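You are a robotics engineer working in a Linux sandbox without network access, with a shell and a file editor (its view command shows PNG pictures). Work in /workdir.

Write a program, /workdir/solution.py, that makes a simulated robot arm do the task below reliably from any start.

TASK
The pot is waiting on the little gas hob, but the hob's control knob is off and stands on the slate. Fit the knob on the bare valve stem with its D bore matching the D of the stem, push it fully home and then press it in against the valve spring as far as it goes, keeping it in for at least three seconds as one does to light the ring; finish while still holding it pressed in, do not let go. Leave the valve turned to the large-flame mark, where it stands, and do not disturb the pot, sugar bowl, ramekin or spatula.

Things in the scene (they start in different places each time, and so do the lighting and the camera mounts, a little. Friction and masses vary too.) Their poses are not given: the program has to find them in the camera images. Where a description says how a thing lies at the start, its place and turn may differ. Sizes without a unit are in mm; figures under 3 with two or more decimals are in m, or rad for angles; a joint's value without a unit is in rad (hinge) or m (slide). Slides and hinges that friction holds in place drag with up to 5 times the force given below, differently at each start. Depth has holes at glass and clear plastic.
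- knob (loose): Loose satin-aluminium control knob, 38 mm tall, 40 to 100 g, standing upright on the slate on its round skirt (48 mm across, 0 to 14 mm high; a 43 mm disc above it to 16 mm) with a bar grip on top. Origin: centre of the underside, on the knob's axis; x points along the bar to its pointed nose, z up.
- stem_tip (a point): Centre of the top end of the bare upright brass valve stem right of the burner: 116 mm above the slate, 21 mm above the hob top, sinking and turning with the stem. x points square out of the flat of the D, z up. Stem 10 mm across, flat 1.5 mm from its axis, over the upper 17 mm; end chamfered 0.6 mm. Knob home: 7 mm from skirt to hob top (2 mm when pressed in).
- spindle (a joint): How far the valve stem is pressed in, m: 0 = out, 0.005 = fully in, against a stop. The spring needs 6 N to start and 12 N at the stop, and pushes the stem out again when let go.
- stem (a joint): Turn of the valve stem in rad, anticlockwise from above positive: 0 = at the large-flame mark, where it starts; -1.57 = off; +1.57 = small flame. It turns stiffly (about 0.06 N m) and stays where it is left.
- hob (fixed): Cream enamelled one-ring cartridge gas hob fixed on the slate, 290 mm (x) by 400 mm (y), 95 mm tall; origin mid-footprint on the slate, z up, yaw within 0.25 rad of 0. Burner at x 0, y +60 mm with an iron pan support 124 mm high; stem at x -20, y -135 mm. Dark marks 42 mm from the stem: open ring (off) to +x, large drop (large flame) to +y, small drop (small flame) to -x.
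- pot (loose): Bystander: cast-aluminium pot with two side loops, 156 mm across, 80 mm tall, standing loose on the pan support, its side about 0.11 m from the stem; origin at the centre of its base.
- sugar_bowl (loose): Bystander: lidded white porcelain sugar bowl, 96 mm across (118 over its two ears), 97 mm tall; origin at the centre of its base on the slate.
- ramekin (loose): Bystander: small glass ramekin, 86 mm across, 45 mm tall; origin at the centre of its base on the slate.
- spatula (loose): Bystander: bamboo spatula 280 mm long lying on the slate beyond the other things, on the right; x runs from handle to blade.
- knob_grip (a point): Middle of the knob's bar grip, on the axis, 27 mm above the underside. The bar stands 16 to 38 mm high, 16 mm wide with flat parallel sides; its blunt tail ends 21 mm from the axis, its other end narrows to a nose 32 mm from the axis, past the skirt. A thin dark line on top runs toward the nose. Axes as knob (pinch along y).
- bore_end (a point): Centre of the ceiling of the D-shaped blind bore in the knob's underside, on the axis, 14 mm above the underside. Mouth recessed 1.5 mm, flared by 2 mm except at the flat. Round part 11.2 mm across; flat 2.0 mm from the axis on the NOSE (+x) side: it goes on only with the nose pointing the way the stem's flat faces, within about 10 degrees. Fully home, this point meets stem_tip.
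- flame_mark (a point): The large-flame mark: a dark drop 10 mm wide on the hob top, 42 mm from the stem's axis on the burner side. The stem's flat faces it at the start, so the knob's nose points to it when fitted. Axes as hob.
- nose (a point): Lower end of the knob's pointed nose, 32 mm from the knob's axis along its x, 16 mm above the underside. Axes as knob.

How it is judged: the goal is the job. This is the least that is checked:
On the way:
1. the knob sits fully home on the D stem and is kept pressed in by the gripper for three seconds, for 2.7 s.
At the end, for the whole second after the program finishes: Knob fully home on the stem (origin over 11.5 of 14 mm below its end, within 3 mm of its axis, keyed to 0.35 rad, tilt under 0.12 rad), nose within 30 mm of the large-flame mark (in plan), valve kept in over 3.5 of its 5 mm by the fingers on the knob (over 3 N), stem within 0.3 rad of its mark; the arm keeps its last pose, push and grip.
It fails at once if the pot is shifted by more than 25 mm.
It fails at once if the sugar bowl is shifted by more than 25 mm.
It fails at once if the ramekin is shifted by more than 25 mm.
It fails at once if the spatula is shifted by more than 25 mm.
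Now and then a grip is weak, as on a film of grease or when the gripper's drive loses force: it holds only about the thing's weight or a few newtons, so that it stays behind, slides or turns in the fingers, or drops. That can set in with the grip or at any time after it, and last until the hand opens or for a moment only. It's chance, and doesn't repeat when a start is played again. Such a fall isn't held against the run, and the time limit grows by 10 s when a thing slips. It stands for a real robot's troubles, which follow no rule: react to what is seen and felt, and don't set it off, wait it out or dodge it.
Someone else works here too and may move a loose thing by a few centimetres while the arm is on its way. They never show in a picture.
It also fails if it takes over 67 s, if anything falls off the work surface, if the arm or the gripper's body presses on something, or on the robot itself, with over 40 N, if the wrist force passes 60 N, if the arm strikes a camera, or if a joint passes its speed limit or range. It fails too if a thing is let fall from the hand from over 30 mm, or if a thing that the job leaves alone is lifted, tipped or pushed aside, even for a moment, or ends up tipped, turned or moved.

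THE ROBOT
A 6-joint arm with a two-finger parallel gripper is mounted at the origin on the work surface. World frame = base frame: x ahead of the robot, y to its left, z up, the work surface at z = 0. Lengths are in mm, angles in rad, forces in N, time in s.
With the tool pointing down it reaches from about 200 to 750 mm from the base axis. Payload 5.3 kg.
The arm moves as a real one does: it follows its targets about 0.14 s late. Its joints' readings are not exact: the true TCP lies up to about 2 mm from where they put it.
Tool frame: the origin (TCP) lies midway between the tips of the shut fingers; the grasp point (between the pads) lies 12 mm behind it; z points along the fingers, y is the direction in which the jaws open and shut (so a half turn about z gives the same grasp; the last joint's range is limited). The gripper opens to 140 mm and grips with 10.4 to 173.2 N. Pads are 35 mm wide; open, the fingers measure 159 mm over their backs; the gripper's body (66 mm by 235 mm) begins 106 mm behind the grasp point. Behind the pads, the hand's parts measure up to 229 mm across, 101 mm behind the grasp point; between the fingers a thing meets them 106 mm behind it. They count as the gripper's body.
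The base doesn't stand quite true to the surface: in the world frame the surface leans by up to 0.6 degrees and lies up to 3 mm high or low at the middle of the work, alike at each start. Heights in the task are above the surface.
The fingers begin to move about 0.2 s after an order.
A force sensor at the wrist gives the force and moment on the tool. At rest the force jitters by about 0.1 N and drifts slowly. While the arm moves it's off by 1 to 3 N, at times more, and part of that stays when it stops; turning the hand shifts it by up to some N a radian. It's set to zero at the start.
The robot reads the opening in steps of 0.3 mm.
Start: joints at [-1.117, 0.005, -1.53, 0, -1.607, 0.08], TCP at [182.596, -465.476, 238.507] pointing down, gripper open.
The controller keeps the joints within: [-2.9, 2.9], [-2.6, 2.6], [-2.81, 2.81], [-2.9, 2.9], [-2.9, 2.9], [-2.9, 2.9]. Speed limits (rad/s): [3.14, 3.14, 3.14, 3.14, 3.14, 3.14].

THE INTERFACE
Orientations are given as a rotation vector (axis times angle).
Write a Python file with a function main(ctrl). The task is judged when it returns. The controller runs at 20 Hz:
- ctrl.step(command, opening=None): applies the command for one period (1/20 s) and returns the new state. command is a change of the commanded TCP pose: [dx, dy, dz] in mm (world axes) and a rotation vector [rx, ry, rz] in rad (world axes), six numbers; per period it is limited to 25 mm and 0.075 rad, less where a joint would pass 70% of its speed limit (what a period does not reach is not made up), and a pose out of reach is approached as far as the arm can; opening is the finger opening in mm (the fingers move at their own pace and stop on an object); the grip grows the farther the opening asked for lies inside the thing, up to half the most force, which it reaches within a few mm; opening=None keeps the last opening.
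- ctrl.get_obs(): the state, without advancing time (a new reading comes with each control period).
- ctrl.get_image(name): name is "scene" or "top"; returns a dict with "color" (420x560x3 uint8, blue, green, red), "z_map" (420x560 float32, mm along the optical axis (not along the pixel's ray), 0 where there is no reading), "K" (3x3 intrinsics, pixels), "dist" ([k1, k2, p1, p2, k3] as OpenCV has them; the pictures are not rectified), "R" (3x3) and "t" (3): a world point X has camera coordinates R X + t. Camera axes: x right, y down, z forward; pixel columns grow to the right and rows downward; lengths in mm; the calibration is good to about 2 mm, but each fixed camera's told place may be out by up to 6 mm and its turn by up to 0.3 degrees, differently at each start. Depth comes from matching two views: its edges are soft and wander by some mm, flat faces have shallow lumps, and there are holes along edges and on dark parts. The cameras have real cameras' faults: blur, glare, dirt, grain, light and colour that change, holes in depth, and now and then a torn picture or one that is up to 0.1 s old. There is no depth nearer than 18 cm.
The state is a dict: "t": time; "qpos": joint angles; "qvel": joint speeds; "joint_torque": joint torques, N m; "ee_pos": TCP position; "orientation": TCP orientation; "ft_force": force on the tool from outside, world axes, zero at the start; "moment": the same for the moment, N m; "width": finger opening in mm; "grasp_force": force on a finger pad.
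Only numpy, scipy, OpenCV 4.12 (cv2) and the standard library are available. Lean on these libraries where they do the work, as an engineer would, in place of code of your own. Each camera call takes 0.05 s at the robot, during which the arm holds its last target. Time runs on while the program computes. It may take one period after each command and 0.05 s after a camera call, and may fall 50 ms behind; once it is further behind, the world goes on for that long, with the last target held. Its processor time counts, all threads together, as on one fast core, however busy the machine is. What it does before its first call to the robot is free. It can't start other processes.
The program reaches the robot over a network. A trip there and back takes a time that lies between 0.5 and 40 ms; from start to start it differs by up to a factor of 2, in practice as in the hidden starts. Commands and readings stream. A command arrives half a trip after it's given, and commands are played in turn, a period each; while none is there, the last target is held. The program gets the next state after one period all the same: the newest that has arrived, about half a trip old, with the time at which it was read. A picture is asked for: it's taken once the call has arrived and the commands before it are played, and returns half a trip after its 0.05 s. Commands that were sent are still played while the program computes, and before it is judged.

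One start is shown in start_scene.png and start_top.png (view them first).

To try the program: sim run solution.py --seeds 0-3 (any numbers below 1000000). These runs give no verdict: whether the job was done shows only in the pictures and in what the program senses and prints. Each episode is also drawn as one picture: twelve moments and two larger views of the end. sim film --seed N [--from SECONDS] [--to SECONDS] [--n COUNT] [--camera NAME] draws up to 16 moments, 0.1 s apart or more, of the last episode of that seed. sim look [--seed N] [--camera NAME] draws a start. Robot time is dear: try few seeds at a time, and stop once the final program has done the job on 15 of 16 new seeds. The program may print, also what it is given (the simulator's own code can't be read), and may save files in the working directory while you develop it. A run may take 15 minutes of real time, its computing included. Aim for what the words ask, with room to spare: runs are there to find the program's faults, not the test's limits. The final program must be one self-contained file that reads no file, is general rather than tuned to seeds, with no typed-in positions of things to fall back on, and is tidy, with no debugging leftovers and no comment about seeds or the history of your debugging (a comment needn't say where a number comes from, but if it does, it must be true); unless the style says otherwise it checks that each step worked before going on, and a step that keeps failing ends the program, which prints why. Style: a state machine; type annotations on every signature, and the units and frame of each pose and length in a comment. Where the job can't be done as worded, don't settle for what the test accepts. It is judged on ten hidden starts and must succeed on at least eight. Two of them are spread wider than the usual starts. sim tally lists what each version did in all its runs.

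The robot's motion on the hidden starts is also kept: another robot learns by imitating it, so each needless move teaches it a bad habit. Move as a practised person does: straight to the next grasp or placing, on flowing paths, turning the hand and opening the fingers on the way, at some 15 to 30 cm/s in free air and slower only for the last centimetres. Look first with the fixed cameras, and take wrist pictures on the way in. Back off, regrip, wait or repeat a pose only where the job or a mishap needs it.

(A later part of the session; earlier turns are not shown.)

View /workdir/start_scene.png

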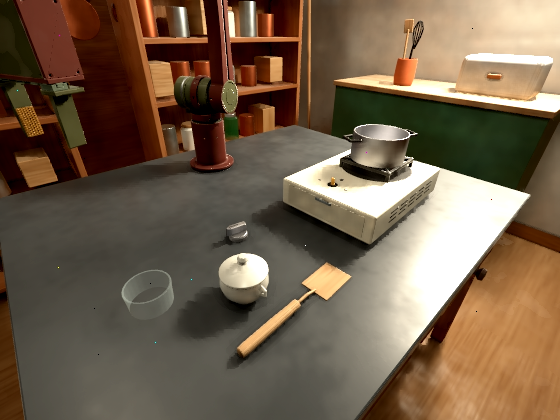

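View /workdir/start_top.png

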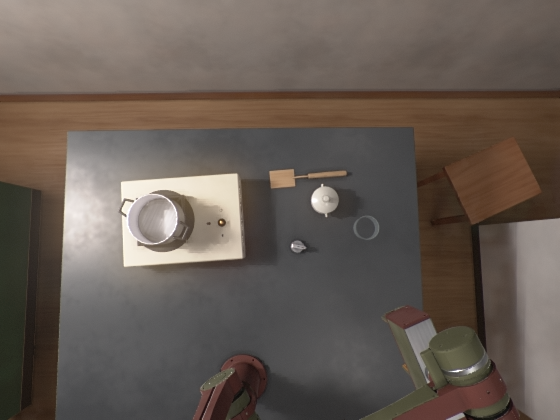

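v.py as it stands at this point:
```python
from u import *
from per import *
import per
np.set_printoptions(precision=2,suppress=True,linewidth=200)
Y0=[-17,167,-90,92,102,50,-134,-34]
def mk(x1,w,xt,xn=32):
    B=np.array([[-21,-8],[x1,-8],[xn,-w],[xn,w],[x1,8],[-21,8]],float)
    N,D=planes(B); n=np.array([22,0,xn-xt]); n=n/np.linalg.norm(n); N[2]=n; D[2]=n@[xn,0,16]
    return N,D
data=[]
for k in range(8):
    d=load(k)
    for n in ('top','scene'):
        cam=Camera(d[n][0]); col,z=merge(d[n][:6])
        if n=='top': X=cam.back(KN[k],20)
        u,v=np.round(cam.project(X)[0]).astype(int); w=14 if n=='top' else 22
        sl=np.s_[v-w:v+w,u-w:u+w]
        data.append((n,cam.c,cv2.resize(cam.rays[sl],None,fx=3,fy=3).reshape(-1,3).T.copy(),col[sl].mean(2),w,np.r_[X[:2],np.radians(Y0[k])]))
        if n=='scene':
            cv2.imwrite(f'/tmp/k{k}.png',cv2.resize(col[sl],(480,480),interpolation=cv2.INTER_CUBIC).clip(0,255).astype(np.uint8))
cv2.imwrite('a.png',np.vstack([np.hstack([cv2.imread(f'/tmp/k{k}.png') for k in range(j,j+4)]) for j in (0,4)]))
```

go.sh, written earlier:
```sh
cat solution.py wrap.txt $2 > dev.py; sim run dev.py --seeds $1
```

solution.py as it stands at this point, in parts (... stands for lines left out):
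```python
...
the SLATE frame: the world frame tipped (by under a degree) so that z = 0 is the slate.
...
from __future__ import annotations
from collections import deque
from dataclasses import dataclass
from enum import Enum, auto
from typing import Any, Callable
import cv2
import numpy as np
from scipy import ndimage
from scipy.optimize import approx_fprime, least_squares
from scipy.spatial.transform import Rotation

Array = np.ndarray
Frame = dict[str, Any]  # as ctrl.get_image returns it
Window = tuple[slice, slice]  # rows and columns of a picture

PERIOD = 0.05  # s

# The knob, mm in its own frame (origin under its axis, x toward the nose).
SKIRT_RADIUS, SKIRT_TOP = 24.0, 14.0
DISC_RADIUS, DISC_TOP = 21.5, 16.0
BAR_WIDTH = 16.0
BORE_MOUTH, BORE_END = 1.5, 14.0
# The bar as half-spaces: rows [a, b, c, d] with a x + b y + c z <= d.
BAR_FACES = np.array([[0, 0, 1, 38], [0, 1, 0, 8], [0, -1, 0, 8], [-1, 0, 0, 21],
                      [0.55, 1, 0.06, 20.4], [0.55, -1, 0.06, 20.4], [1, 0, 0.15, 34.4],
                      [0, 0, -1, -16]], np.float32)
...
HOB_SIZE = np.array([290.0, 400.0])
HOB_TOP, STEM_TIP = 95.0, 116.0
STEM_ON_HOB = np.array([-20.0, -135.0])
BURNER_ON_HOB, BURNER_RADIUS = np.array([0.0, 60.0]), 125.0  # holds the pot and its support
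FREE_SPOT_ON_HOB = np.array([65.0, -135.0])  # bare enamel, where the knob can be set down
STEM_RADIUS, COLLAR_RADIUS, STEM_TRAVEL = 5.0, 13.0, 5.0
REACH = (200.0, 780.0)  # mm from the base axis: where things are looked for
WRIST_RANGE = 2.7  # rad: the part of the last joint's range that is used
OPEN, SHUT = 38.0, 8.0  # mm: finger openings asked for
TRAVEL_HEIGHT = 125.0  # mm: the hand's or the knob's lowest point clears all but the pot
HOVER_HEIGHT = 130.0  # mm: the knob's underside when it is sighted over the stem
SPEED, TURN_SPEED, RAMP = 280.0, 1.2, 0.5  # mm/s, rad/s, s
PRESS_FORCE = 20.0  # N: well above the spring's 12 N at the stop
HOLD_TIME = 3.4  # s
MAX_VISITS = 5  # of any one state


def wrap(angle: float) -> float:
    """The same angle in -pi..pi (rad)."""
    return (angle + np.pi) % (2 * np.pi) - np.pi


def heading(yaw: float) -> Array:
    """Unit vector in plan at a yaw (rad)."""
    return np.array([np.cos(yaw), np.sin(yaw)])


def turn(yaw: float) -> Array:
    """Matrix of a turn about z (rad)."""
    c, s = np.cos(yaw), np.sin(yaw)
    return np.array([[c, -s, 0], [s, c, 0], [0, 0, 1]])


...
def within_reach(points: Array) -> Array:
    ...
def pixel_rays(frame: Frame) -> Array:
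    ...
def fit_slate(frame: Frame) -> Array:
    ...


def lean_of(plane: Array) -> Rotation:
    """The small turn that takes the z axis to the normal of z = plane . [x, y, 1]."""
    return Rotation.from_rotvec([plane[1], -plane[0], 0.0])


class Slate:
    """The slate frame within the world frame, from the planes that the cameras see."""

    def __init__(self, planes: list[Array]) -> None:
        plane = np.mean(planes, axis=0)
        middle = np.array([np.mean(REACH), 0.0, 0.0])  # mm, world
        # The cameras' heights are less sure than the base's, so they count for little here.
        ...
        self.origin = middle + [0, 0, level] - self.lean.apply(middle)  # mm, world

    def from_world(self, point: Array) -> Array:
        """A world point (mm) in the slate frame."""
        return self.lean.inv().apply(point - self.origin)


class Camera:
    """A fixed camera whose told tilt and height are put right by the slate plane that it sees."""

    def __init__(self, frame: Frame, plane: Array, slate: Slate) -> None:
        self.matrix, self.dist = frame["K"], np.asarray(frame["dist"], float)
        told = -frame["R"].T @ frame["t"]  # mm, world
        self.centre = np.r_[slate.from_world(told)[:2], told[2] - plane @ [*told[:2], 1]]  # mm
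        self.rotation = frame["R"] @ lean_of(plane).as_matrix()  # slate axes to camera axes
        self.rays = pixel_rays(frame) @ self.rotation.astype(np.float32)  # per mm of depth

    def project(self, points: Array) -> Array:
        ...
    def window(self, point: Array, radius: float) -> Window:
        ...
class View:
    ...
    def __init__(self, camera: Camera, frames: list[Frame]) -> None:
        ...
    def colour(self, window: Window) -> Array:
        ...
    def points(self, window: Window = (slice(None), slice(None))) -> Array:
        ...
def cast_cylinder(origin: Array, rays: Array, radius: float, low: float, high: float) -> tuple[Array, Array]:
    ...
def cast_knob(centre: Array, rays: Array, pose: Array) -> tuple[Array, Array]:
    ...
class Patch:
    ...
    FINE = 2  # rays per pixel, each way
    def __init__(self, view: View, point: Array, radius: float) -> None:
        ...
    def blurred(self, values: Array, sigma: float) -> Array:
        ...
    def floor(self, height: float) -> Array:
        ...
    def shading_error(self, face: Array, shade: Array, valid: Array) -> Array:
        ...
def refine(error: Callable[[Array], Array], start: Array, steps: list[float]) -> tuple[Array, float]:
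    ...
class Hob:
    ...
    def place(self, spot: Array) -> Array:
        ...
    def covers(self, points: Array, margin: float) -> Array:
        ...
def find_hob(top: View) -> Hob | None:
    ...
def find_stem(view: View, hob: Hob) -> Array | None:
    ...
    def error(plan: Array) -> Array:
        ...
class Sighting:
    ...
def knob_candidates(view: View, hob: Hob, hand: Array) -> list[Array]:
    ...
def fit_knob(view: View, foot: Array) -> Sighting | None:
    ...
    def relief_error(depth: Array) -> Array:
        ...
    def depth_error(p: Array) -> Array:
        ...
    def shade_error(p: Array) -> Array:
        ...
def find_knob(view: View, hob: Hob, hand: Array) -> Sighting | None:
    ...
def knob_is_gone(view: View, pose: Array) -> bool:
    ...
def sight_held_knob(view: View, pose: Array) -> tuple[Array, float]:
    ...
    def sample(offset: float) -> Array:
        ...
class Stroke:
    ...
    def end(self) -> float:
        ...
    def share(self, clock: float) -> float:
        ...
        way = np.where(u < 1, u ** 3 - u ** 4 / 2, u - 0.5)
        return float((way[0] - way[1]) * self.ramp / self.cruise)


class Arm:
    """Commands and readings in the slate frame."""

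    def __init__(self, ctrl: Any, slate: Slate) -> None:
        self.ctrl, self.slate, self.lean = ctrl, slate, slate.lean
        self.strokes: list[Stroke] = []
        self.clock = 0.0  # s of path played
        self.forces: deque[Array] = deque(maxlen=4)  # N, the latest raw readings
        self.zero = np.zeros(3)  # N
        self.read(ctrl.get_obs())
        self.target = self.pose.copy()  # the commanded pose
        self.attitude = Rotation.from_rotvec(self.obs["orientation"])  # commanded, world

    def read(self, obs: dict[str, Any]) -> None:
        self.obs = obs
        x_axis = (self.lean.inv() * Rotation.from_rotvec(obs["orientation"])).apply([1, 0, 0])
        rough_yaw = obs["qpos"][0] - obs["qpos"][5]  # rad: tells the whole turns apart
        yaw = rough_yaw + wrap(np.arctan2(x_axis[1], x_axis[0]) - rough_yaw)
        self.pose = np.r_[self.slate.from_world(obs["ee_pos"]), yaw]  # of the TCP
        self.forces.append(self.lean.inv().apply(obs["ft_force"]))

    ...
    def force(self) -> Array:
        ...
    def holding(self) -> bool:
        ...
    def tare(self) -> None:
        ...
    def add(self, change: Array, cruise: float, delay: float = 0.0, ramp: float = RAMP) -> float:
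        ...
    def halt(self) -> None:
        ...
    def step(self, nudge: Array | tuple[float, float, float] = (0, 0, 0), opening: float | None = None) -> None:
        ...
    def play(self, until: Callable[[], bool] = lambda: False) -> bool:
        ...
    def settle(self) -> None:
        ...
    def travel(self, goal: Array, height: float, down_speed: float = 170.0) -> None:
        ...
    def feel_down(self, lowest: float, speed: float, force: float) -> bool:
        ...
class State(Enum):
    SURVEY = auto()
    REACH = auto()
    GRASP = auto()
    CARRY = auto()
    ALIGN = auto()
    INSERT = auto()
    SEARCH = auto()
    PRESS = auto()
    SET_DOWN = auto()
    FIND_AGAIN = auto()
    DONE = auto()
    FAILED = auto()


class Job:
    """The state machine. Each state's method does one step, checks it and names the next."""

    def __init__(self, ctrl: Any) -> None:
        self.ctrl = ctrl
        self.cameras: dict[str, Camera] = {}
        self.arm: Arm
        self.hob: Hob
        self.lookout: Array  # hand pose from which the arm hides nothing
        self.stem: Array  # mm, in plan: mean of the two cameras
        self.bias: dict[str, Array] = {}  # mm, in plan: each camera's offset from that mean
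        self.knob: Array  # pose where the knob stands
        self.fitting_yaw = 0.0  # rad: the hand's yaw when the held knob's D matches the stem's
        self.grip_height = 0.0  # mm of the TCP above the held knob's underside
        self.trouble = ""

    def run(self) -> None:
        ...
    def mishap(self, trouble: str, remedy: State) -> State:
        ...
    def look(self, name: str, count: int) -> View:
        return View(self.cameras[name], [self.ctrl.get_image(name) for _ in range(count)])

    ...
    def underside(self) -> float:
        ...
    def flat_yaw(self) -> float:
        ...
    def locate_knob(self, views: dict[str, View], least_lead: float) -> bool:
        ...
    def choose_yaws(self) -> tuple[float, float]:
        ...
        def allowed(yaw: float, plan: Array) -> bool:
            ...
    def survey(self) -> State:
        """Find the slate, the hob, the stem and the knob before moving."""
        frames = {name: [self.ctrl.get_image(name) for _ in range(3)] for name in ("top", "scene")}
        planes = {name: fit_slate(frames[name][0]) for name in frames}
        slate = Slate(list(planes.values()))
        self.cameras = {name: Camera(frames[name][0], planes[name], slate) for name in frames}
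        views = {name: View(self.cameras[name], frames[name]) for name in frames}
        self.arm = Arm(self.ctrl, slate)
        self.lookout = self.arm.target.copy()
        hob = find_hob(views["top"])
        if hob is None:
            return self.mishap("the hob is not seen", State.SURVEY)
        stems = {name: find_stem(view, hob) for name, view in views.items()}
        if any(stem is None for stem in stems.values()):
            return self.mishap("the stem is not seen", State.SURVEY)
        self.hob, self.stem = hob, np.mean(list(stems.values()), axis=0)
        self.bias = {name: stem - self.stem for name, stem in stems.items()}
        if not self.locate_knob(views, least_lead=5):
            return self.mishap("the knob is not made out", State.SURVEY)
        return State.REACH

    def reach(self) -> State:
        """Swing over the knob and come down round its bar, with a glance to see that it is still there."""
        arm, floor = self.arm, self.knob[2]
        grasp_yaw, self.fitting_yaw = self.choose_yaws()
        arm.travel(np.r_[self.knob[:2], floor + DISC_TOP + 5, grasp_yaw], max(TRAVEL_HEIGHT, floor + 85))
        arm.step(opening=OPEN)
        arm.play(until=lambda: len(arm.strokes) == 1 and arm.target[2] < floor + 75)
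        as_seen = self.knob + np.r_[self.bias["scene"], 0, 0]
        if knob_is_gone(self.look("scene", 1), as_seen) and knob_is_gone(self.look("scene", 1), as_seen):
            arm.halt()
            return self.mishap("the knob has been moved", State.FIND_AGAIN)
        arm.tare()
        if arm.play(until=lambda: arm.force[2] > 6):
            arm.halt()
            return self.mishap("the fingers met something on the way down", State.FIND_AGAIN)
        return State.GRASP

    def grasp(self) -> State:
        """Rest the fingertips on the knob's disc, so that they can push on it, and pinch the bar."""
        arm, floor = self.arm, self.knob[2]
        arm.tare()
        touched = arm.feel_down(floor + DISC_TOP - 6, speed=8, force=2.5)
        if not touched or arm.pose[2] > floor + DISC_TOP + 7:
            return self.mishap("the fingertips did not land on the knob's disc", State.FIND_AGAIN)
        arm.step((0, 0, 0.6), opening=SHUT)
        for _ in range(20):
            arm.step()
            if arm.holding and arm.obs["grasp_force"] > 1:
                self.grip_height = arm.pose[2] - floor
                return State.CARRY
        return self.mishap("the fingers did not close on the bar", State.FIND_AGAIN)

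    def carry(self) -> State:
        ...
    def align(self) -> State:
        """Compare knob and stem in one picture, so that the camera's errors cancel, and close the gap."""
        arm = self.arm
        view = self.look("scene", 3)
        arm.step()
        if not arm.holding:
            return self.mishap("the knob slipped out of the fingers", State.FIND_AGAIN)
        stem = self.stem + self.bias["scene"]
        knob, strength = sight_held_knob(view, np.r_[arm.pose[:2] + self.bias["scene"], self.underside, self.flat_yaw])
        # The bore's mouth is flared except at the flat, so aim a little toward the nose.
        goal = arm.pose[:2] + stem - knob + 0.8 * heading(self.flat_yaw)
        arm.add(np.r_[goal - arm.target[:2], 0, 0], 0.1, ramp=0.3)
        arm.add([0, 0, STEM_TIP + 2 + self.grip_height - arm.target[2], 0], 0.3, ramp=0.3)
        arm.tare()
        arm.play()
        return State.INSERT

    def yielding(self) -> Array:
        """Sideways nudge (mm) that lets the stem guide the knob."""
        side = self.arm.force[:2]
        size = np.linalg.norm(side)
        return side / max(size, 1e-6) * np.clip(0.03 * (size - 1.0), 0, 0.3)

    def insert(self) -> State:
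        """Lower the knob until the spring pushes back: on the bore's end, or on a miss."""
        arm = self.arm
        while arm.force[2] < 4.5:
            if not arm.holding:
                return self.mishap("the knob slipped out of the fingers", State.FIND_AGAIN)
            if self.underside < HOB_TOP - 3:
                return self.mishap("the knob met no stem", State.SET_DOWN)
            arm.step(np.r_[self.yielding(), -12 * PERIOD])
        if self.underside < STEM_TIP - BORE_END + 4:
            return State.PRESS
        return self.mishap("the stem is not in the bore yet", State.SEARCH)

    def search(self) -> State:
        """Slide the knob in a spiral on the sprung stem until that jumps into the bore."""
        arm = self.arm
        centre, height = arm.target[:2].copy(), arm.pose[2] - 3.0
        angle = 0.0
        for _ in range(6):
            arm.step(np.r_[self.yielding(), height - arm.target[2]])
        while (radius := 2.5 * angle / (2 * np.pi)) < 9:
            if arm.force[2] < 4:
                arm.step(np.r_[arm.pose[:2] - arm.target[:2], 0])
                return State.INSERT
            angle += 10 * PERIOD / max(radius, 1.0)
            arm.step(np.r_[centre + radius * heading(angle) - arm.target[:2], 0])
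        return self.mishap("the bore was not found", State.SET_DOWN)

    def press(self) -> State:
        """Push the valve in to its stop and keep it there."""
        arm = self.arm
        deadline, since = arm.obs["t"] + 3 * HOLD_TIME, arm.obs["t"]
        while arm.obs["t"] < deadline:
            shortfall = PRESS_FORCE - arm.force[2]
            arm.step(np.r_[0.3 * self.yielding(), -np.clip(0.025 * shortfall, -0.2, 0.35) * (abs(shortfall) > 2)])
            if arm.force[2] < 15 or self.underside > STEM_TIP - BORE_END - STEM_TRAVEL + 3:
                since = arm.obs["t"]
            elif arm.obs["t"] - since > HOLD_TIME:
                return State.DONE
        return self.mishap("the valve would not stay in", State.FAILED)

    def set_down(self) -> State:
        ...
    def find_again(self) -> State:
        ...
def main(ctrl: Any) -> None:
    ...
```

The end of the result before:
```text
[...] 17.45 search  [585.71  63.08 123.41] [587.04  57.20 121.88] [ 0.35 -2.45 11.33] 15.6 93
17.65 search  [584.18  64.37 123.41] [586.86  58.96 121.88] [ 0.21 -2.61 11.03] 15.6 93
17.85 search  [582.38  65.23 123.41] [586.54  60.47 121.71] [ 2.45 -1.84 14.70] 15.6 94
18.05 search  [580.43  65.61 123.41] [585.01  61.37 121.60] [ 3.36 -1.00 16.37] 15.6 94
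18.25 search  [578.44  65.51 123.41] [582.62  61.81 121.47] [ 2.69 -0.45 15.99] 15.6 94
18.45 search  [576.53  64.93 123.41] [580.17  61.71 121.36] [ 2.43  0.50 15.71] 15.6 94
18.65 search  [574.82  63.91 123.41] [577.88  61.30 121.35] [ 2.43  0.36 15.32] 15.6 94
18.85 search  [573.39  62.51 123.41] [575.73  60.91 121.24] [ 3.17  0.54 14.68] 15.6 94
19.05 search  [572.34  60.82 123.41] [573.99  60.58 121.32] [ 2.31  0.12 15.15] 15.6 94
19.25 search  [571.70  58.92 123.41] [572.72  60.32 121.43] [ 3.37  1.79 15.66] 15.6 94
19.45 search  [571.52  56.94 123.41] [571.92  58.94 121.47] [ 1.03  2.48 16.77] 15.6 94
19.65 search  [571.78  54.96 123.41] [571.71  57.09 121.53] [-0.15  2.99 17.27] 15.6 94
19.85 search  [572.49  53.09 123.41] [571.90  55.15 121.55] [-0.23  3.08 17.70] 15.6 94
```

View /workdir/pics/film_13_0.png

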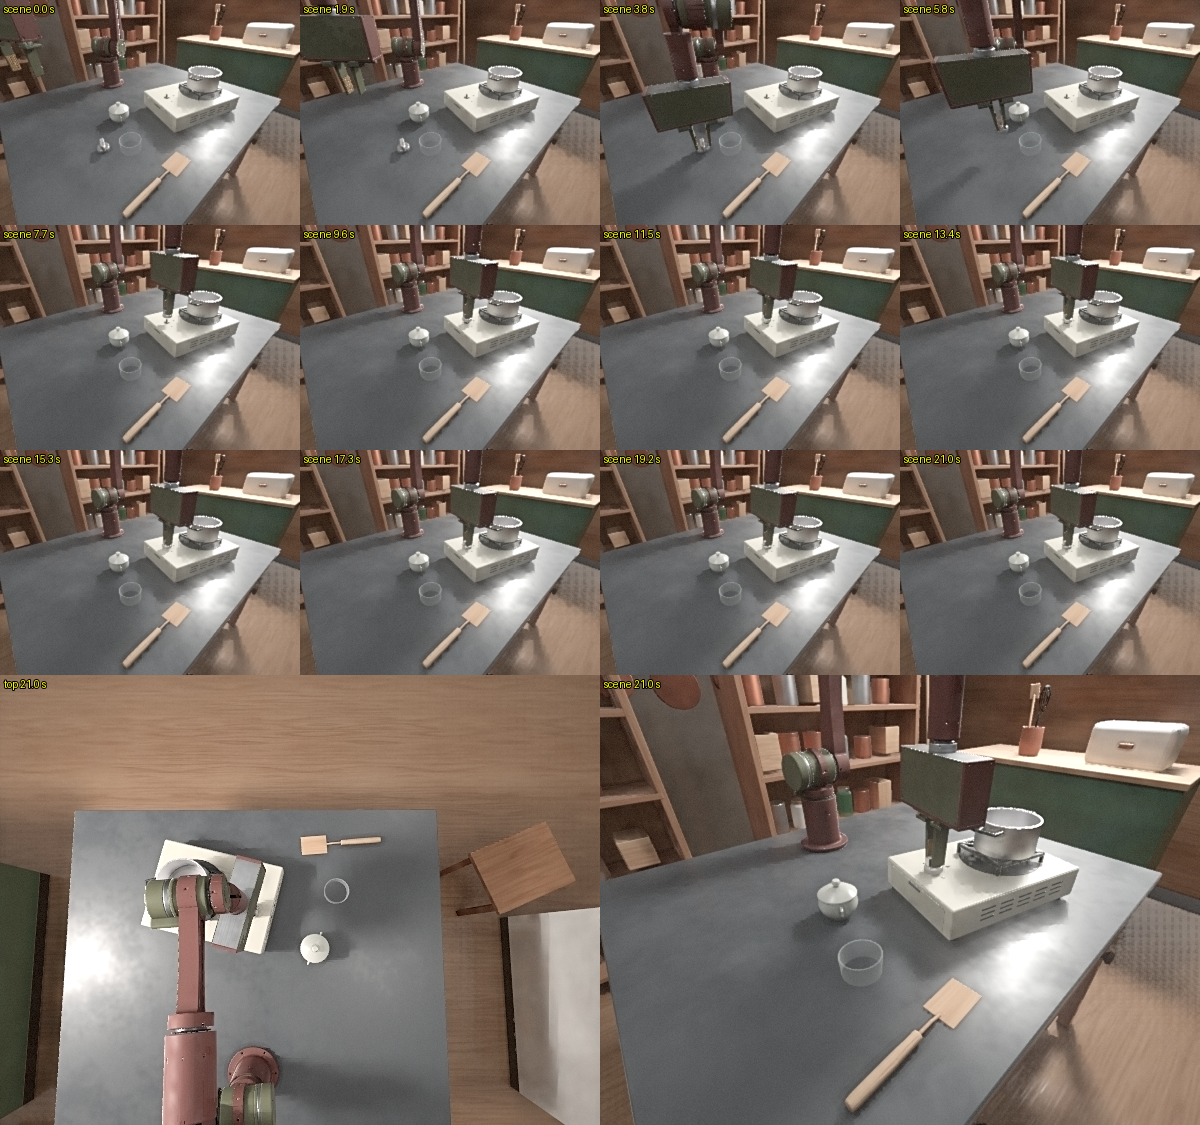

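```bash
cd /workdir; cat > ds.py <<'E'
import pickle,glob,numpy as np,cv2,solution as S
np.set_printoptions(precision=1,suppress=True,linewidth=200)
def cases(files):
  for f in files:
    r=pickle.load(open(f,'rb')); P=r['pics']
    fr={'top':[p[3] for p in P[:3]],'scene':[p[3] for p in P[3:6]]}
    pl={n:S.fit_slate(fr[n][0]) for n in fr}; sl=S.Slate(list(pl.values())); cam={n:S.Camera(fr[n][0],pl[n],sl) for n in fr}
    V={n:S.View(cam[n],fr[n]) for n in fr}; hob=S.find_hob(V['top']); st={n:S.find_stem(V[n],hob) for n in V}
    al=[p for p in P if p[0]=='align' and p[1]=='scene']; an=[n[1] for n in r['notes'] if n[0]=='align']
    ok=r['notes'][-1][0]=='press'
    for j,n in enumerate(an):
        g=al[3*j:3*j+3]
        if len(g)<3: continue
        truth=r['notes'][-1][1]['pose'] if ok and j==len(an)-1 else None
        yield dict(name=f[5:-4]+f'.{j}',V=V,hob=hob,st=st,view=S.View(cam['scene'],[p[3] for p in g]),tcp=sl.from_world(g[-1][2]['ee_pos']),gh=n['gh'],truth=truth,sl=sl,r=r)
def ring(cam,c,rad): 
    a=np.linspace(0,6.29,40); return cam.project(c+np.c_[rad*np.cos(a),rad*np.sin(a),0*a])
def draw(c,k,Z=10,extra=()):
    cam=c['view'].camera; st=c['st']['scene']; u,v=np.round(cam.project(np.r_[st,122])[0]).astype(int); w=np.s_[v-24:v+16,u-20:u+20]
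    im=cv2.resize(c['view'].colour(w),None,fx=Z,fy=Z,interpolation=cv2.INTER_CUBIC).clip(0,255).astype(np.uint8)
    def pl(P,col):
        for p in P: cv2.circle(im,tuple(np.round((p-[u-20,v-24]+.5)*Z-.5).astype(int)),1,col,-1)
    un=c['tcp'][2]-c['gh']
    pl(ring(cam,np.r_[st,95.5],13),(255,0,0)); pl(ring(cam,np.r_[k,un],24),(0,0,255))
    if c['truth'] is not None: pl(ring(cam,np.r_[st+c['tcp'][:2]-c['truth'][:2],un],24),(0,200,0))
    cv2.putText(im,c['name'],(5,20),0,.6,(255,0,255),2)
    return im
if __name__=='__main__':
    ims=[]
    for c in cases(sorted(glob.glob('d/run*.pkl'))):
        b=(c['st']['scene']-c['st']['top'])/2
        k,s=S.sight_held_knob(c['view'],np.r_[c['tcp'][:2]+b,c['tcp'][2]-c['gh'],0])
        g=c['tcp'][:2]+c['st']['scene']-k
        print(c['name'],g,round(s,2),None if c['truth'] is None else g-c['truth'][:2]); ims.append(draw(c,k))
    while len(ims)%4: ims.append(ims[0]*0)
    cv2.imwrite('a.png',np.vstack([np.hstack(ims[i:i+4]) for i in range(0,len(ims),4)]))
E
python3 ds.py
```

View /workdir/a.png

```text
0.0 [509.1  -4.2] 0.79 [ 1.6 -1.2]
1.0 [528.6  -0.7] 0.93 [ 2.2 -3.1]
2.0 [580.4  56.7] 0.61 None
2.1 [580.   59.5] 0.57 [-0.3 -0.7]
```

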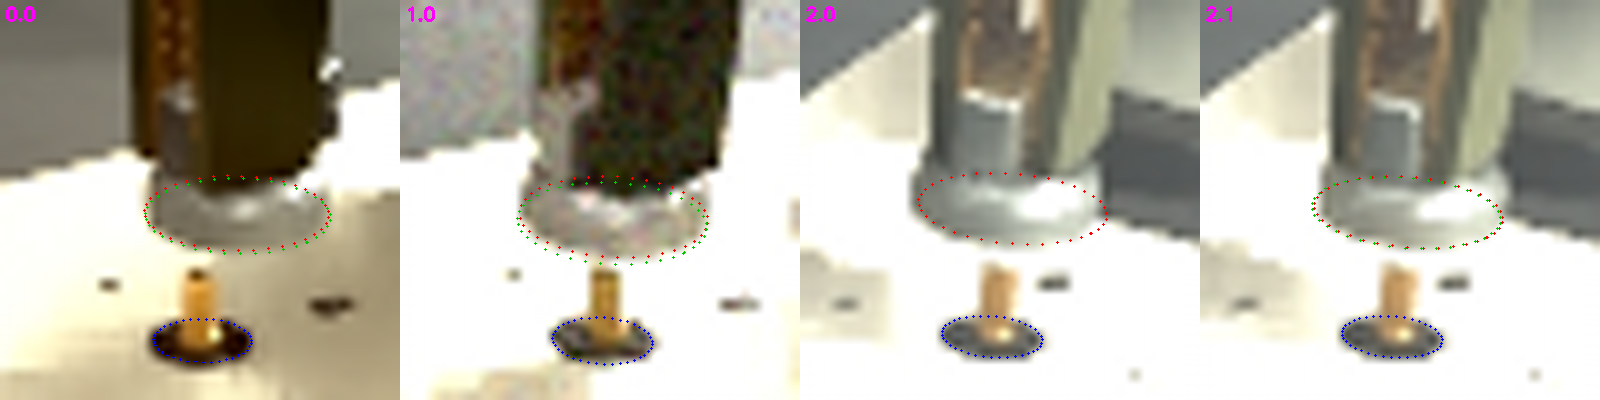

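```bash
cd /workdir; cat > v.py <<'E'
import pickle,numpy as np
np.set_printoptions(precision=1,suppress=True,linewidth=200)
for k in (0,1,2):
    r=pickle.load(open(f'd/run{k}.pkl','rb')); L=r['log']
    for i in range(1,len(L)):
        s,c,z,o=L[i]; p=L[i-1]
        if s in('grasp','insert','set_down') and (o['ft_force']-z)[2]>2.5 and (p[3]['ft_force']-z)[2]<=2.5: print(k,s,o['ee_pos'],(o['ft_force']-z)[2].round(1))
    print(k,'end',L[-1][3]['ee_pos'])
    if k==0: continue
    i0=[i for i,l in enumerate(L) if l[0]=='insert'][0]
    F0=np.mean([l[3]['ft_force'] for l in L[i0-10:i0+5]],0); M0=np.mean([l[3]['moment'] for l in L[i0-10:i0+5]],0)
    Sx=[l[3] for l in L if l[0]=='search'][:-3]
    F=np.array([o['ft_force'] for o in Sx])-F0; M=(np.array([o['moment'] for o in Sx])-M0)*1000; P=np.array([o['ee_pos'] for o in Sx])
    # Mx=(cy-py)Fz+L Fy ; My=-L Fx-(cx-px)Fz
    A=np.r_[np.c_[0*F[:,2],F[:,2],F[:,1]],np.c_[-F[:,2],0*F[:,2],-F[:,0]]]; b=np.r_[M[:,0]+P[:,1]*F[:,2],M[:,1]-P[:,0]*F[:,2]]
    x=np.linalg.lstsq(A,b,rcond=None)[0]; print(x,(A@x-b).std())
    for j in range(0,len(F)-6,6):
        f=F[j:j+6].mean(0); m=M[j:j+6].mean(0); p=P[j:j+6].mean(0)
        rr=np.array([-(m[1]+x[2]*f[0]),m[0]-x[2]*f[1]])/f[2]; print('  ',p,f,rr,p[:2]+rr)
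E
python3 v.py
```

```text
0 grasp [ 522.2 -331.    15.1] 5.2
0 insert [507.6  -2.5 124.8] 4.2
0 insert [506.7  -2.6 114.1] 6.0
0 end [506.5  -2.6 109.1]
1 grasp [ 532.9 -360.8   15.3] 3.1
1 insert [528.3   0.4 126.9] 2.6
1 insert [525.9   2.5 119.6] 2.6
1 end [525.9   2.9 109.2]
[526.8  -3.4 274.2] 53.64960266866873
   [528.4   0.4 125.4] [-1.7  0.4  7. ] [-5.  -1.6] [523.4  -1.3]
   [528.4   0.4 124.9] [-1.8  0.4  7.6] [-3.6 -2.5] [524.8  -2.2]
   [528.3   0.1 124.3] [0.2 1.4 8.3] [ 0.1 -6.4] [528.4  -6.2]
   [528.1  -1.1 123.4] [1.1 1.3 9.6] [ 3.6 -1.9] [531.7  -3. ]
   [527.8  -1.3 121.8] [-0.4  0.3 12.5] [-2.9 -4. ] [524.9  -5.2]
   [527.9  -1.2 121.8] [-1.6 -0.4 11.8] [-3.1 -2.7] [524.8  -3.9]
   [527.7  -1.2 121.7] [ 2.1 -0.2 13.8] [-0.6 -3.4] [527.1  -4.6]
   [526.4  -1.3 121.7] [ 2.8  0.7 14.3] [ 2.7 -1.4] [529.1  -2.7]
   [526.1  -2.3 121.7] [ 0.   3.7 16.5] [0.5 2.6] [526.6   0.3]
   [526.2  -4.1 121.8] [-0.8  3.4 15.8] [-1.   0.4] [525.2  -3.6]
   [528.   -4.6 121.8] [-3.3  0.3 14. ] [ 0.9 -2.3] [528.9  -7. ]
   [530.3  -4.5 121.8] [-3.3  0.  14.1] [-2.1 -0.8] [528.2  -5.2]
   [531.3  -3.6 121.8] [-0.7 -2.4 12.4] [-4.7  1.6] [526.5  -2. ]
   [531.3  -1.1 121.8] [ 0.  -2.4 11.3] [-7.3 -2.2] [524.   -3.2]
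   [531.    0.9 121.7] [ 1.5 -1.6 12.5] [-4.9 -4.1] [526.1  -3.2]
2 grasp [ 673.2 -241.3   15.4] 2.5
2 insert [579.5  57.2 126.8] 4.8
2 set_down [662.1  83.1 108.1] 7.6
2 grasp [661.3  78.8 107.9] 2.8
2 insert [578.8  60.4 114.2] 5.9
2 end [579.5  60.5 109. ]
[581.5  58.6 273.2] 56.18772242783862
   [579.7  57.3 125.8] [-1.4 -0.2  6.7] [-0.4 -3.7] [579.2  53.5]
   [579.7  57.3 125.4] [-1.5 -0.3  7.3] [ 1.7 -1.5] [581.5  55.7]
   [579.7  57.1 124.6] [0.6 0.8 8.2] [-2.1  1.2] [577.5  58.3]
   [579.5  55.9 123.5] [1.1 1.1 9.6] [-1.9  3.6] [577.7  59.5]
   [579.5  55.7 121.8] [-1.9 -0.3 12. ] [-2.   0.7] [577.5  56.4]
   [579.6  55.8 121.7] [-1.2 -1.5 12. ] [-0.5  3.1] [579.1  58.9]
   [579.3  56.1 121.7] [ 2.3 -0.4 15.4] [3.9 1.5] [583.2  57.5]
   [577.9  55.9 121.6] [ 3.   0.5 16.3] [4.5 3.4] [582.4  59.3]
   [577.6  55.3 121.6] [ 0.5  2.9 17.1] [3.4 2.7] [581.   57.9]
   [577.8  53.6 121.6] [-0.8  2.8 15.9] [2.3 6.9] [580.1  60.5]
   [579.8  53.1 121.7] [-2.5 -0.1 12.6] [1.  2.1] [580.8  55.2]
   [582.5  53.5 121.8] [-2.3 -0.3 12.3] [-3.4  3.7] [579.1  57.3]
   [583.6  54.1 121.8] [-1.  -1.5 11.8] [-1.2  1.2] [582.5  55.4]
   [583.5  56.4 121.8] [ 0.1 -2.3 11.4] [-0.9  2.1] [582.6  58.5]
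   [583.1  58.4 121.7] [ 1.4 -1.9 13.7] [-1.5 -0.1] [581.6  58.3]
   [580.6  59.  121.6] [ 3.   0.2 16.6] [ 1.1 -0.2] [581.7  58.9]
   [577.4  58.6 121.6] [ 2.8  0.6 16.3] [ 5.4 -1.3] [582.8  57.3]
   [575.2  58.2 121.5] [ 2.4  0.9 16.3] [7.3 0.1] [582.6  58.2]
   [574.8  56.7 121.5] [-0.   3.4 17.8] [5.7 3.1] [580.5  59.8]
   [575.   54.1 121.6] [-0.4  3.6 18.5] [6.3 5.2] [581.3  59.3]
   [575.3  51.7 121.6] [-1.1  2.8 15.2] [8.1 6.9] [583.5  58.6]
   [577.6  50.4 121.7] [-2.4  0.3 11.7] [3.7 7.5] [581.3  57.9]
   [581.   50.6 121.7] [-2.6 -0.3 11.7] [5.2 6.2] [586.2  56.7]
   [584.1  51.1 121.7] [-2.3 -0.3 11.6] [-1.5  6.2] [582.7  57.3]
   [586.3  51.5 121.7] [-2.1 -1.  11.5] [2.  7.3] [588.3  58.8]
   [587.3  53.6 121.8] [-0.3 -2.1 11.3] [-1.8  2.2] [585.5  55.8]
   [587.1  56.5 121.9] [ 0.1 -2.3 11.1] [-4.2  2.6] [582.9  59.1]
   [586.8  59.1 121.9] [ 0.1 -2.2 11.2] [-4.4 -2.9] [582.4  56.2]
   [585.6  61.  121.6] [ 2.7 -1.4 16.6] [-4.9 -5.1] [580.8  55.9]
   [582.3  61.8 121.4] [ 3.  -0.1 15.9] [-3.7 -1.6] [578.6  60.2]
   [578.7  61.5 121.4] [ 2.5  0.6 15.7] [ 3.7 -2. ] [582.4  59.4]
   [575.5  60.9 121.3] [ 2.4  0.6 15.3] [5.5 0.2] [581.   61.1]
   [573.2  60.4 121.4] [ 2.6  1.  15.5] [ 6.3 -0.6] [579.5  59.8]
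   [571.9  58.7 121.5] [ 0.7  2.9 16.9] [8.8 3. ] [580.7  61.7]
```

```bash
cd /workdir; python3 - <<'E'
s=open('solution.py').read()
a=s.index('class Slate:'); b=s.index('class Camera:')
s=s[:a]+'''LEAN = lean_of(SLATE_PLANE)  # slate axes to world axes


def from_world(point: Array) -> Array:
    """A world point (mm) in the slate frame."""
    return LEAN.inv().apply(point - [0, 0, SLATE_PLANE[2]])


'''+s[b:]
s=s.replace('''    def __init__(self, frame: Frame, plane: Array, slate: Slate) -> None:
''','''    def __init__(self, frame: Frame) -> None:
        plane = fit_slate(frame)
''').replace('slate.from_world(told)','from_world(told)')
s=s.replace('''    def __init__(self, ctrl: Any, slate: Slate) -> None:
        self.ctrl, self.slate, self.lean = ctrl, slate, slate.lean
''','''    def __init__(self, ctrl: Any) -> None:
        self.ctrl = ctrl
''').replace('self.slate.from_world','from_world').replace('self.lean','LEAN')
s=s.replace('PERIOD = 0.05  # s\n','''PERIOD = 0.05  # s
# How the base stands to the slate, measured by touch: z = SLATE_PLANE . [x, y, 1] (mm, world).
SLATE_PLANE = np.array([0.0075, -0.0079, -7.5])
''')
a=s.index('        frames = {name: [self.ctrl'); b=s.index('        hob = find_hob(views')
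s=s[:a]+'''        self.cameras.clear()
        views = {name: self.look(name, 3) for name in ("top", "scene")}
'''+s[b:]
s=s.replace('''        return View(self.cameras[name], [self.ctrl.get_image(name) for _ in range(count)])
''','''        frames = [self.ctrl.get_image(name) for _ in range(count)]
        if name not in self.cameras:
            self.cameras[name] = Camera(frames[0])
        return View(self.cameras[name], frames)
''')
s=s.replace('''        self.arm: Arm
''','''        self.arm = Arm(ctrl)
        self.lookout = self.arm.target.copy()  # hand pose from which the arm hides nothing
''').replace('''        self.lookout: Array  # hand pose from which the arm hides nothing
''','')
a=s.index('        # The bore\'s mouth is flared except'); b=s.index('    def press(')
s=s[:a]+'''        # The bore's mouth is flared except at the flat, so aim a little toward the nose.
        self.aim = arm.pose[:2] + stem - knob + 1.2 * heading(self.flat_yaw)
        arm.tare()
        arm.add([0, 0, STEM_TIP + 1 + self.grip_height - arm.target[2], 0], 0.3, ramp=0.3)
        for _ in range(24):
            error = self.aim - arm.pose[:2]
            if not arm.strokes and np.linalg.norm(error) < 0.7:
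                break
            # The joints stick over small moves, so the target leads by what is still missing.
            arm.step(np.r_[limit(self.aim + limit(error, 1.5) - arm.target[:2], 1.5), 0])
        arm.step(np.r_[self.aim - arm.target[:2], 0])
        return State.INSERT

    def yielding(self) -> Array:
        """Sideways nudge (mm, in plan) that lets the stem guide the knob."""
        side = self.arm.force[:2]
        excess = np.linalg.norm(side) - 1.0 - 0.25 * max(self.arm.force[2], 0)  # N beyond friction
        return limit(side, np.clip(0.07 * excess, 0, 0.3))

    def insert(self) -> State:
        """Lower the knob until the spring pushes back: on the bore's end, or on a miss."""
        arm = self.arm
        while arm.force[2] < 5.5:
            if not arm.holding:
                return self.mishap("the knob slipped out of the fingers", State.FIND_AGAIN)
            if self.underside < HOB_TOP - 3:
                return self.mishap("the knob met no stem", State.SET_DOWN)
            arm.step(np.r_[self.yielding(), -14 * PERIOD])
        if self.underside < STEM_TIP - BORE_END + 5:
            return State.PRESS
        return self.mishap("the stem is not in the bore yet", State.SEARCH)

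    def search(self) -> State:
        """Slide the knob on the sprung stem, mainly along its bar, until the stem jumps into the bore."""
        arm = self.arm
        height = min(arm.pose[2] - 2.0, STEM_TIP - BORE_MOUTH - 3 + self.grip_height)
        for spot in SEARCH_PATH:
            goal = self.aim + turn(self.flat_yaw)[:2, :2] @ spot
            for _ in range(50):
                side, up = arm.force[:2], arm.force[2]
                if up < 4 and arm.pose[2] < height + 1.5 or self.underside < STEM_TIP - 9:
                    arm.step(np.r_[arm.pose[:2] - arm.target[:2], 0])
                    return State.INSERT
                if np.linalg.norm(goal - arm.pose[:2]) < 1.5:
                    break
                in_flare = np.linalg.norm(side) > 0.55 * up + 0.5
                slide = limit(side, 0.4) if in_flare else limit(goal - arm.pose[:2], 0.7)
                arm.step(np.r_[slide, np.clip(0.15 * (height - arm.pose[2]), -0.2, 0.4)])
        return self.mishap("the bore was not found", State.SET_DOWN)

'''+s[b:]
s=s.replace('MAX_VISITS =','''# mm from the aim, in the knob's frame: where the knob is slid when it lands beside the bore.
SEARCH_PATH = np.array([[5, 0], [-6, 0], [-6, 4], [8, 4], [8, -4], [-8, -4]], float)
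MAX_VISITS =''')
s=s.replace('def turn(yaw','''def limit(vector: Array, length: float) -> Array:
    """A vector shortened, if need be, to a length."""
    return vector * min(1.0, length / max(np.linalg.norm(vector), 1e-9))


def turn(yaw''')
s=s.replace("        self.fitting_yaw = 0.0","        self.aim: Array  # mm, in plan: the TCP's place for fitting the knob\n        self.fitting_yaw = 0.0")
s=s.replace("floor + DISC_TOP + 5, grasp_yaw","floor + DISC_TOP + 4, grasp_yaw").replace("DISC_TOP - 6, speed=8","DISC_TOP - 5, speed=10")
open('solution.py','w').write(s)
t=open('ds.py').read()
t=t.replace("pl={n:S.fit_slate(fr[n][0]) for n in fr}; sl=S.Slate(list(pl.values())); cam={n:S.Camera(fr[n][0],pl[n],sl) for n in fr}","sl=S; cam={n:S.Camera(fr[n][0]) for n in fr}")
t=t.replace("sl=sl,r=r)","r=r,top=S.View(cam['top'],[p[3] for p in P if p[0]=='align' and p[1]=='top'][2*j:2*j+2] or fr['top']))")
open('ds.py','w').write(t)
w=open('wrap.txt').read()
w=w.replace("k=len(glob.glob('/workdir/d/run*.pkl'));","k=f\"{int(job.stem[0]*10)%1000:03d}{int(job.stem[1]*10)%100:02d}\";").replace("notes=notes)","notes=notes)").replace("gh=job.grip_height,","gh=job.grip_height,aim=getattr(job,'aim',None),")
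w=w.replace("if n in('survey','find_again') and hasattr(job,'knob') else '')","if n in('survey','find_again') and hasattr(job,'knob') else ('aim',job.aim) if n=='align' and hasattr(job,'aim') else '')")
open('wrap.txt','w').write(w)
open('top.txt','w').write("DEV['align']=lambda j: j.look('top',2)\n")
l=open('lg.py').read().replace("o['ee_pos']","S.from_world(o['ee_pos'])").replace("import pickle","import solution as S,pickle")
open('lg.py','w').write(l)
E
mkdir d/old; mv d/run*.pkl d/old; sh go.sh 0-7 top.txt | cut -c1-190
```

```text
seed 0: ran (15.48 s, 0.36 s of it while the program computed)
  peaks (forces smoothed over 0.04 s; joint_speed as a share of its limit): {'wrist_N': 36.41, 'joint_speed': 0.25}
  printed:
     0.88 survey     pose [ 184.4 -467.1  240.5   -1.2] F [0. 0. 0.] w 140.2 g 0 under 240.5 (array([ 535.3, -363.2,    0. ]), -20, array([530. ,  -0.7]), array([-4.3, -0.9]))
     3.53 reach      pose [ 535.2 -363.2   23.8   -0.3] F [-1.2 -0.3 -1.4] w 37.9 g 0 under 23.8 
     4.63 grasp      pose [ 535.8 -364.    15.7   -0.3] F [ 1.2  3.5 40.7] w 17.9 g 22 under 0.0 
     7.08 carry      pose [529.6  -1.6 144.7   1.3] F [ 0.1 -0.9  0.6] w 15.9 g 92 under 128.9 
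     8.64 align      pose [527.8   7.5 134.4   1.3] F [-0.2 -0.6  0. ] w 15.9 g 92 under 118.7 ('aim', array([527.9,   7.3]))
     9.94 insert     pose [527.7   6.7 117.7   1.3] F [-2.8 -0.9  6. ] w 15.9 g 94 under 102.0 
    14.14 press      pose [527.7   6.7 112.7   1.3] F [-7.  -1.3 22.2] w 15.9 g 97 under 96.9 
    Done: the knob is home and held pressed in.
    run 29994
seed 1: ran (15.84 s, 0.31 s of it while the program computed)
  peaks (forces smoothed over 0.04 s; joint_speed as a share of its limit): {'wrist_N': 30.61, 'joint_speed': 0.18}
  printed:
     0.80 survey     pose [ 184.4 -467.1  240.5   -1.2] F [0. 0. 0.] w 140.2 g 0 under 240.5 (array([ 673.7, -245.5,    0. ]), 106, array([579.4,  57.7]), array([ 2.2, -0.9]))
     4.03 reach      pose [ 673.6 -245.6   23.1   -1.3] F [-0.4 -0.2 -1.4] w 37.9 g 0 under 23.1 
     5.13 grasp      pose [ 674.4 -246.6   15.8   -1.3] F [ 4.2  4.7 30.5] w 16.5 g 23 under 0.0 
     7.28 carry      pose [579.3  57.1 145.2  -1.3] F [ 0.3 -0.1  0.6] w 15.6 g 93 under 129.4 
     9.01 align      pose [580.2  58.9 131.7  -1.3] F [ 0.1 -0.4 -0. ] w 15.6 g 93 under 115.9 ('aim', array([580.3,  59.3]))
    10.36 insert     pose [580.6  58.7 117.4  -1.3] F [-0.9 -0.6  6.6] w 15.6 g 94 under 101.7 
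    14.51 press      pose [580.7  58.7 112.7  -1.3] F [-5.5 -1.8 20.7] w 15.9 g 96 under 96.9 
    Done: the knob is home and held pressed in.
    run 79476
seed 2: ran (16.87 s, 0.42 s of it while the program computed)
  peaks (forces smoothed over 0.04 s; joint_speed as a share of its limit): {'wrist_N': 36.16, 'joint_speed': 0.54}; upsets: ['knob was moved 19 mm at 2.1 s']
  printed:
     0.78 survey     pose [ 184.4 -467.1  240.5   -1.2] F [0. 0. 0.] w 140.2 g 0 under 240.5 (array([ 504.2, -326. ,    0. ]), 169, array([509.7,   1.8]), array([-1.8,  0.3]))
    2.9 s: the knob has been moved; next FIND_AGAIN
     2.89 reach      pose [ 506.8 -327.2   99.9   -0.2] F [1.7 0.6 0. ] w 37.9 g 0 under 99.9 
     3.50 find_again pose [ 504.8 -326.5   69.1   -0.2] F [ 0.1 -0.2  0.1] w 37.9 g 0 under 69.1 (array([ 520.9, -334.3,    0. ]), 169, array([509.7,   1.8]), array([-1.8,  0.3]))
     4.93 reach      pose [ 520.7 -334.2   23.4   -0.2] F [-0.7 -0.  -3.2] w 37.9 g 0 under 23.4 
     5.98 grasp      pose [ 521.4 -334.8   15.8   -0.2] F [ 1.6  6.7 40. ] w 16.5 g 27 under 0.0 
     8.48 carry      pose [509.5   0.7 145.   -1.8] F [ 0.1 -0.6 -0.1] w 15.6 g 96 under 129.1 
     9.68 align      pose [506.4   0.8 136.   -1.8] F [-0.7 -0.1  0.4] w 15.6 g 96 under 120.2 ('aim', array([506.7,   0.6]))
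    10.2 s: the stem is not in the bore yet; next SEARCH
    10.18 insert     pose [507.   -0.2 129.1  -1.8] F [-1.3 -4.   5.7] w 15.6 g 97 under 113.3 
    10.53 search     pose [506.8  -1.7 126.1  -1.8] F [ 0.6 -6.8  0.8] w 15.6 g 96 under 110.2 
    11.28 insert     pose [507.1  -2.8 117.8  -1.8] F [-1.6  0.4  6.1] w 15.6 g 97 under 102.0 
    15.53 press      pose [507.6  -2.8 112.7  -1.8] F [-5.8  0.2 21.2] w 15.9 g 99 under 96.9 
    Done: the knob is home and held pressed in.
    run 09618
seed 3: ran (22.7 s, 0.43 s of it while the program computed)
  peaks (forces smoothed over 0.04 s; joint_speed as a share of its limit): {'wrist_N': 22.91, 'joint_speed': 0.26}; upsets: ['knob was moved 25 mm at 1.7 s']
  printed:
     0.81 survey     pose [ 184.4 -467.1  240.5   -1.2] F [0. 0. 0.] w 140.2 g 0 under 240.5 (array([ 443.5, -245.4,    0. ]), 92, array([530.2, -11.9]), array([-0.7,  0.9]))
    2.9 s: the knob has been moved; next FIND_AGAIN
     2.88 reach      pose [ 444.1 -245.7  102.6   -1.5] F [ 0.9  0.2 -0.5] w 37.9 g 0 under 102.6 
     3.38 find_again pose [ 443.9 -245.7   73.    -1.5] F [-0.1  0.1 -0.2] w 37.9 g 0 under 73.0 (array([ 430.7, -224.5,    0. ]), 88, array([530.2, -11.9]), array([-0.7,  0.9]))
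     4.81 reach      pose [ 430.6 -224.7   24.6   -1.6] F [-0.4 -0.1 -3.3] w 37.9 g 0 under 24.6 
     5.81 grasp      pose [ 431.  -224.9   16.2   -1.6] F [-0.  -1.4 21.5] w 16.5 g 32 under 0.0 
     7.71 carry      pose [529.9 -13.  146.1  -1.5] F [-0.2 -0.3  0.5] w 15.9 g 88 under 129.9 
     8.98 align      pose [525.4  -9.7 134.1  -1.5] F [ 0.6 -0.5 -0.3] w 15.9 g 88 under 117.9 ('aim', array([525.8,  -9.9]))
    9.5 s: the stem is not in the bore yet; next SEARCH
     9.53 insert     pose [526.2  -9.6 130.2  -1.5] F [-1.3 -0.2  6. ] w 15.9 g 89 under 113.9 
    15.93 search     pose [528.3 -12.7 127.2  -1.5] F [5.4 0.6 0.1] w 15.9 g 88 under 111.0 
    17.13 insert     pose [530.4 -13.1 117.7  -1.5] F [-5.3 -0.   6.1] w 15.9 g 89 under 101.5 
    21.33 press      pose [530.4 -13.1 112.7  -1.5] F [-7.3 -0.4 22.5] w 15.9 g 92 under 96.4 
    Done: the knob is home and held pressed in.
    run 30181
seed 4: ran (16.81 s, 0.3 s of it while the program computed)
  peaks (forces smoothed over 0.04 s; joint_speed as a share of its limit): {'wrist_N': 29.75, 'joint_speed': 0.34}
  printed:
     0.76 survey     pose [ 184.4 -467.1  240.5   -1.2] F [0. 0. 0.] w 140.2 g 0 under 240.5 (array([ 603., -161.,    0.]), -89, array([547.4,  22.7]), array([-0.2,  0.6]))
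     3.94 reach      pose [ 602.8 -161.1   22.3   -1.5] F [-1.3 -0.9 -1.6] w 37.9 g 0 under 22.3 
     4.99 grasp      pose [ 603.8 -161.9   16.    -1.5] F [-0.2 -0.2 30.6] w 15.6 g 103 under 0.0 
     8.54 carry      pose [547.2  21.9 145.1   1.4] F [ 0.2 -0.1  0.1] w 15.6 g 99 under 129.1 
     9.73 align      pose [550.   22.9 135.    1.4] F [ 0.1 -0.2 -0. ] w 15.6 g 99 under 119.0 ('aim', array([550. ,  23.1]))
    11.03 insert     pose [548.8  23.  117.5   1.4] F [-1.2  0.8  6.5] w 15.6 g 100 under 101.5 
    15.48 press      pose [548.9  22.9 112.7   1.4] F [-6.7  1.8 22.2] w 15.6 g 102 under 96.7 
    Done: the knob is home and held pressed in.
    run 47327
seed 5: ran (25.92 s, 0.25 s of it while the program computed)
  peaks (forces smoothed over 0.04 s; joint_speed as a share of its limit): {'wrist_N': 22.94, 'joint_speed': 0.53}
  printed:
     0.78 survey     pose [ 184.4 -467.1  240.5   -1.2] F [0. 0. 0.] w 140.2 g 0 under 240.5 (array([ 361.8, -361.4,    0. ]), -134, array([554.8,  46.9]), array([ 0.5, -0.4]))
     3.73 reach      pose [ 361.7 -361.3   23.9    0.8] F [-0.7  0.4 -1.8] w 37.9 g 0 under 23.9 
     4.72 grasp      pose [ 362.2 -361.8   16.2    0.8] F [ 3.4 -3.9 14.5] w 17.6 g 12 under 0.0 
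     7.88 carry      pose [554.1  47.3 145.3  -1.7] F [ 0.2 -0.3  0.3] w 15.6 g 91 under 129.1 
     9.23 align      pose [571.5  53.4 133.6  -1.7] F [ 0.1 -0.1  0.2] w 15.6 g 91 under 117.4 ('aim', array([570.9,  53.3]))
    9.6 s: the stem is not in the bore yet; next SEARCH
     9.63 insert     pose [573.4  53.8 132.3  -1.7] F [ 0.5 -0.   5.6] w 15.6 g 92 under 116.1 
    14.23 search     pose [565.6  56.1 128.1  -1.7] F [ 7.5  5.5 -1.3] w 15.6 g 91 under 112.0 
    14.7 s: the stem is not in the bore yet; next SEARCH
    14.73 insert     pose [566.   56.1 127.2  -1.7] F [ 1.8 -0.5  6.1] w 15.6 g 92 under 111.1 
    15.08 search     pose [566.6  56.1 122.5  -1.7] F [-8.  -8.6  9.5] w 15.6 g 92 under 106.3 
    15.08 insert     pose [566.6  56.1 122.5  -1.7] F [-8.  -8.6  9.5] w 15.6 g 92 under 106.3 
    24.58 press      pose [565.6  54.7 112.8  -1.7] F [-2.5 -1.8 19.3] w 15.6 g 93 under 96.6 
    Done: the knob is home and held pressed in.
    run 54769
seed 6: ran (17.46 s, 0.38 s of it while the program computed)
  peaks (forces smoothed over 0.04 s; joint_speed as a share of its limit): {'wrist_N': 33.12, 'joint_speed': 0.4}
  printed:
     0.91 survey     pose [ 184.4 -467.1  240.5   -1.2] F [0. 0. 0.] w 140.2 g 0 under 240.5 (array([ 554. , -327.7,    0. ]), 49, array([542.3,   0.7]), array([ 1.5, -1. ]))
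     3.66 reach      pose [ 553.8 -327.8   23.7   -2.3] F [-0.7 -0.4 -1.4] w 37.9 g 0 under 23.7 
     4.76 grasp      pose [ 554.8 -329.    15.8   -2.3] F [ 8.9 -5.9 31.4] w 17.9 g 24 under 0.0 
     6.96 carry      pose [542.1  -0.2 145.9  -1.6] F [-0.   0.7  0.8] w 15.6 g 101 under 130.1 
     8.32 align      pose [545.6   0.5 133.8  -1.6] F [-0.2  0.7 -0.3] w 15.6 g 101 under 118.0 ('aim', array([546. ,  -0.1]))
    8.8 s: the stem is not in the bore yet; next SEARCH
     8.77 insert     pose [546.6  -0.3 130.2  -1.6] F [-0.8  0.3  5.7] w 15.6 g 101 under 114.3 
    10.57 search     pose [543.5   2.9 125.5  -1.6] F [-1.3 -3.  -0.6] w 15.6 g 101 under 109.7 
    11.97 insert     pose [543.6   2.1 117.3  -1.6] F [-2.4 -0.3  6.3] w 15.6 g 101 under 101.4 
    16.12 press      pose [543.7   2.1 112.6  -1.6] F [-5.8 -0.4 21.5] w 15.6 g 104 under 96.8 
    Done: the knob is home and held pressed in.
    run 42306
seed 7: ran (15.17 s, 0.32 s of it while the program computed)
  peaks (forces smoothed over 0.04 s; joint_speed as a share of its limit): {'wrist_N': 26.05, 'joint_speed': 0.28}
  printed:
     0.78 survey     pose [ 184.4 -467.1  240.5   -1.2] F [0. 0. 0.] w 140.2 g 0 under 240.5 (array([ 445.3, -237.6,    0. ]), -32, array([537.2,  56.7]), array([4.2, 0.9]))
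     3.36 reach      pose [ 445.1 -237.7   22.8   -0.6] F [-0.8  0.  -1.5] w 37.9 g 0 under 22.8 
     4.36 grasp      pose [ 445.6 -238.9   16.1   -0.6] F [ 1.7  0.9 27. ] w 15.6 g 94 under 0.0 
     7.06 carry      pose [536.7  56.5 145.4   1.4] F [-0.8  0.6  0.5] w 15.6 g 90 under 129.3 
     8.25 align      pose [539.   59.3 133.1   1.4] F [-0.1 -0.5 -0.9] w 15.6 g 90 under 117.0 ('aim', array([540.2,  59.1]))
     9.55 insert     pose [539.2  58.7 117.8   1.4] F [-2.5  0.5  6.4] w 15.6 g 90 under 101.7 
    13.85 press      pose [539.2  58.7 112.7   1.4] F [-6.8 -0.6 22. ] w 15.6 g 92 under 96.6 
    Done: the knob is home and held pressed in.
    run 37166
seed 0 drawn, picture: /workdir/pics/film_21_0.png
seed 1 drawn, picture: /workdir/pics/film_21_1.png
seed 2 drawn, picture: /workdir/pics/film_21_2.png
seed 3 drawn, picture: /workdir/pics/film_21_3.png
seed 4 drawn, picture: /workdir/pics/film_21_4.png
seed 5 drawn, picture: /workdir/pics/film_21_5.png
seed 6 drawn, picture: /workdir/pics/film_21_6.png
seed 7 drawn, picture: /workdir/pics/film_21_7.png
8 run
```

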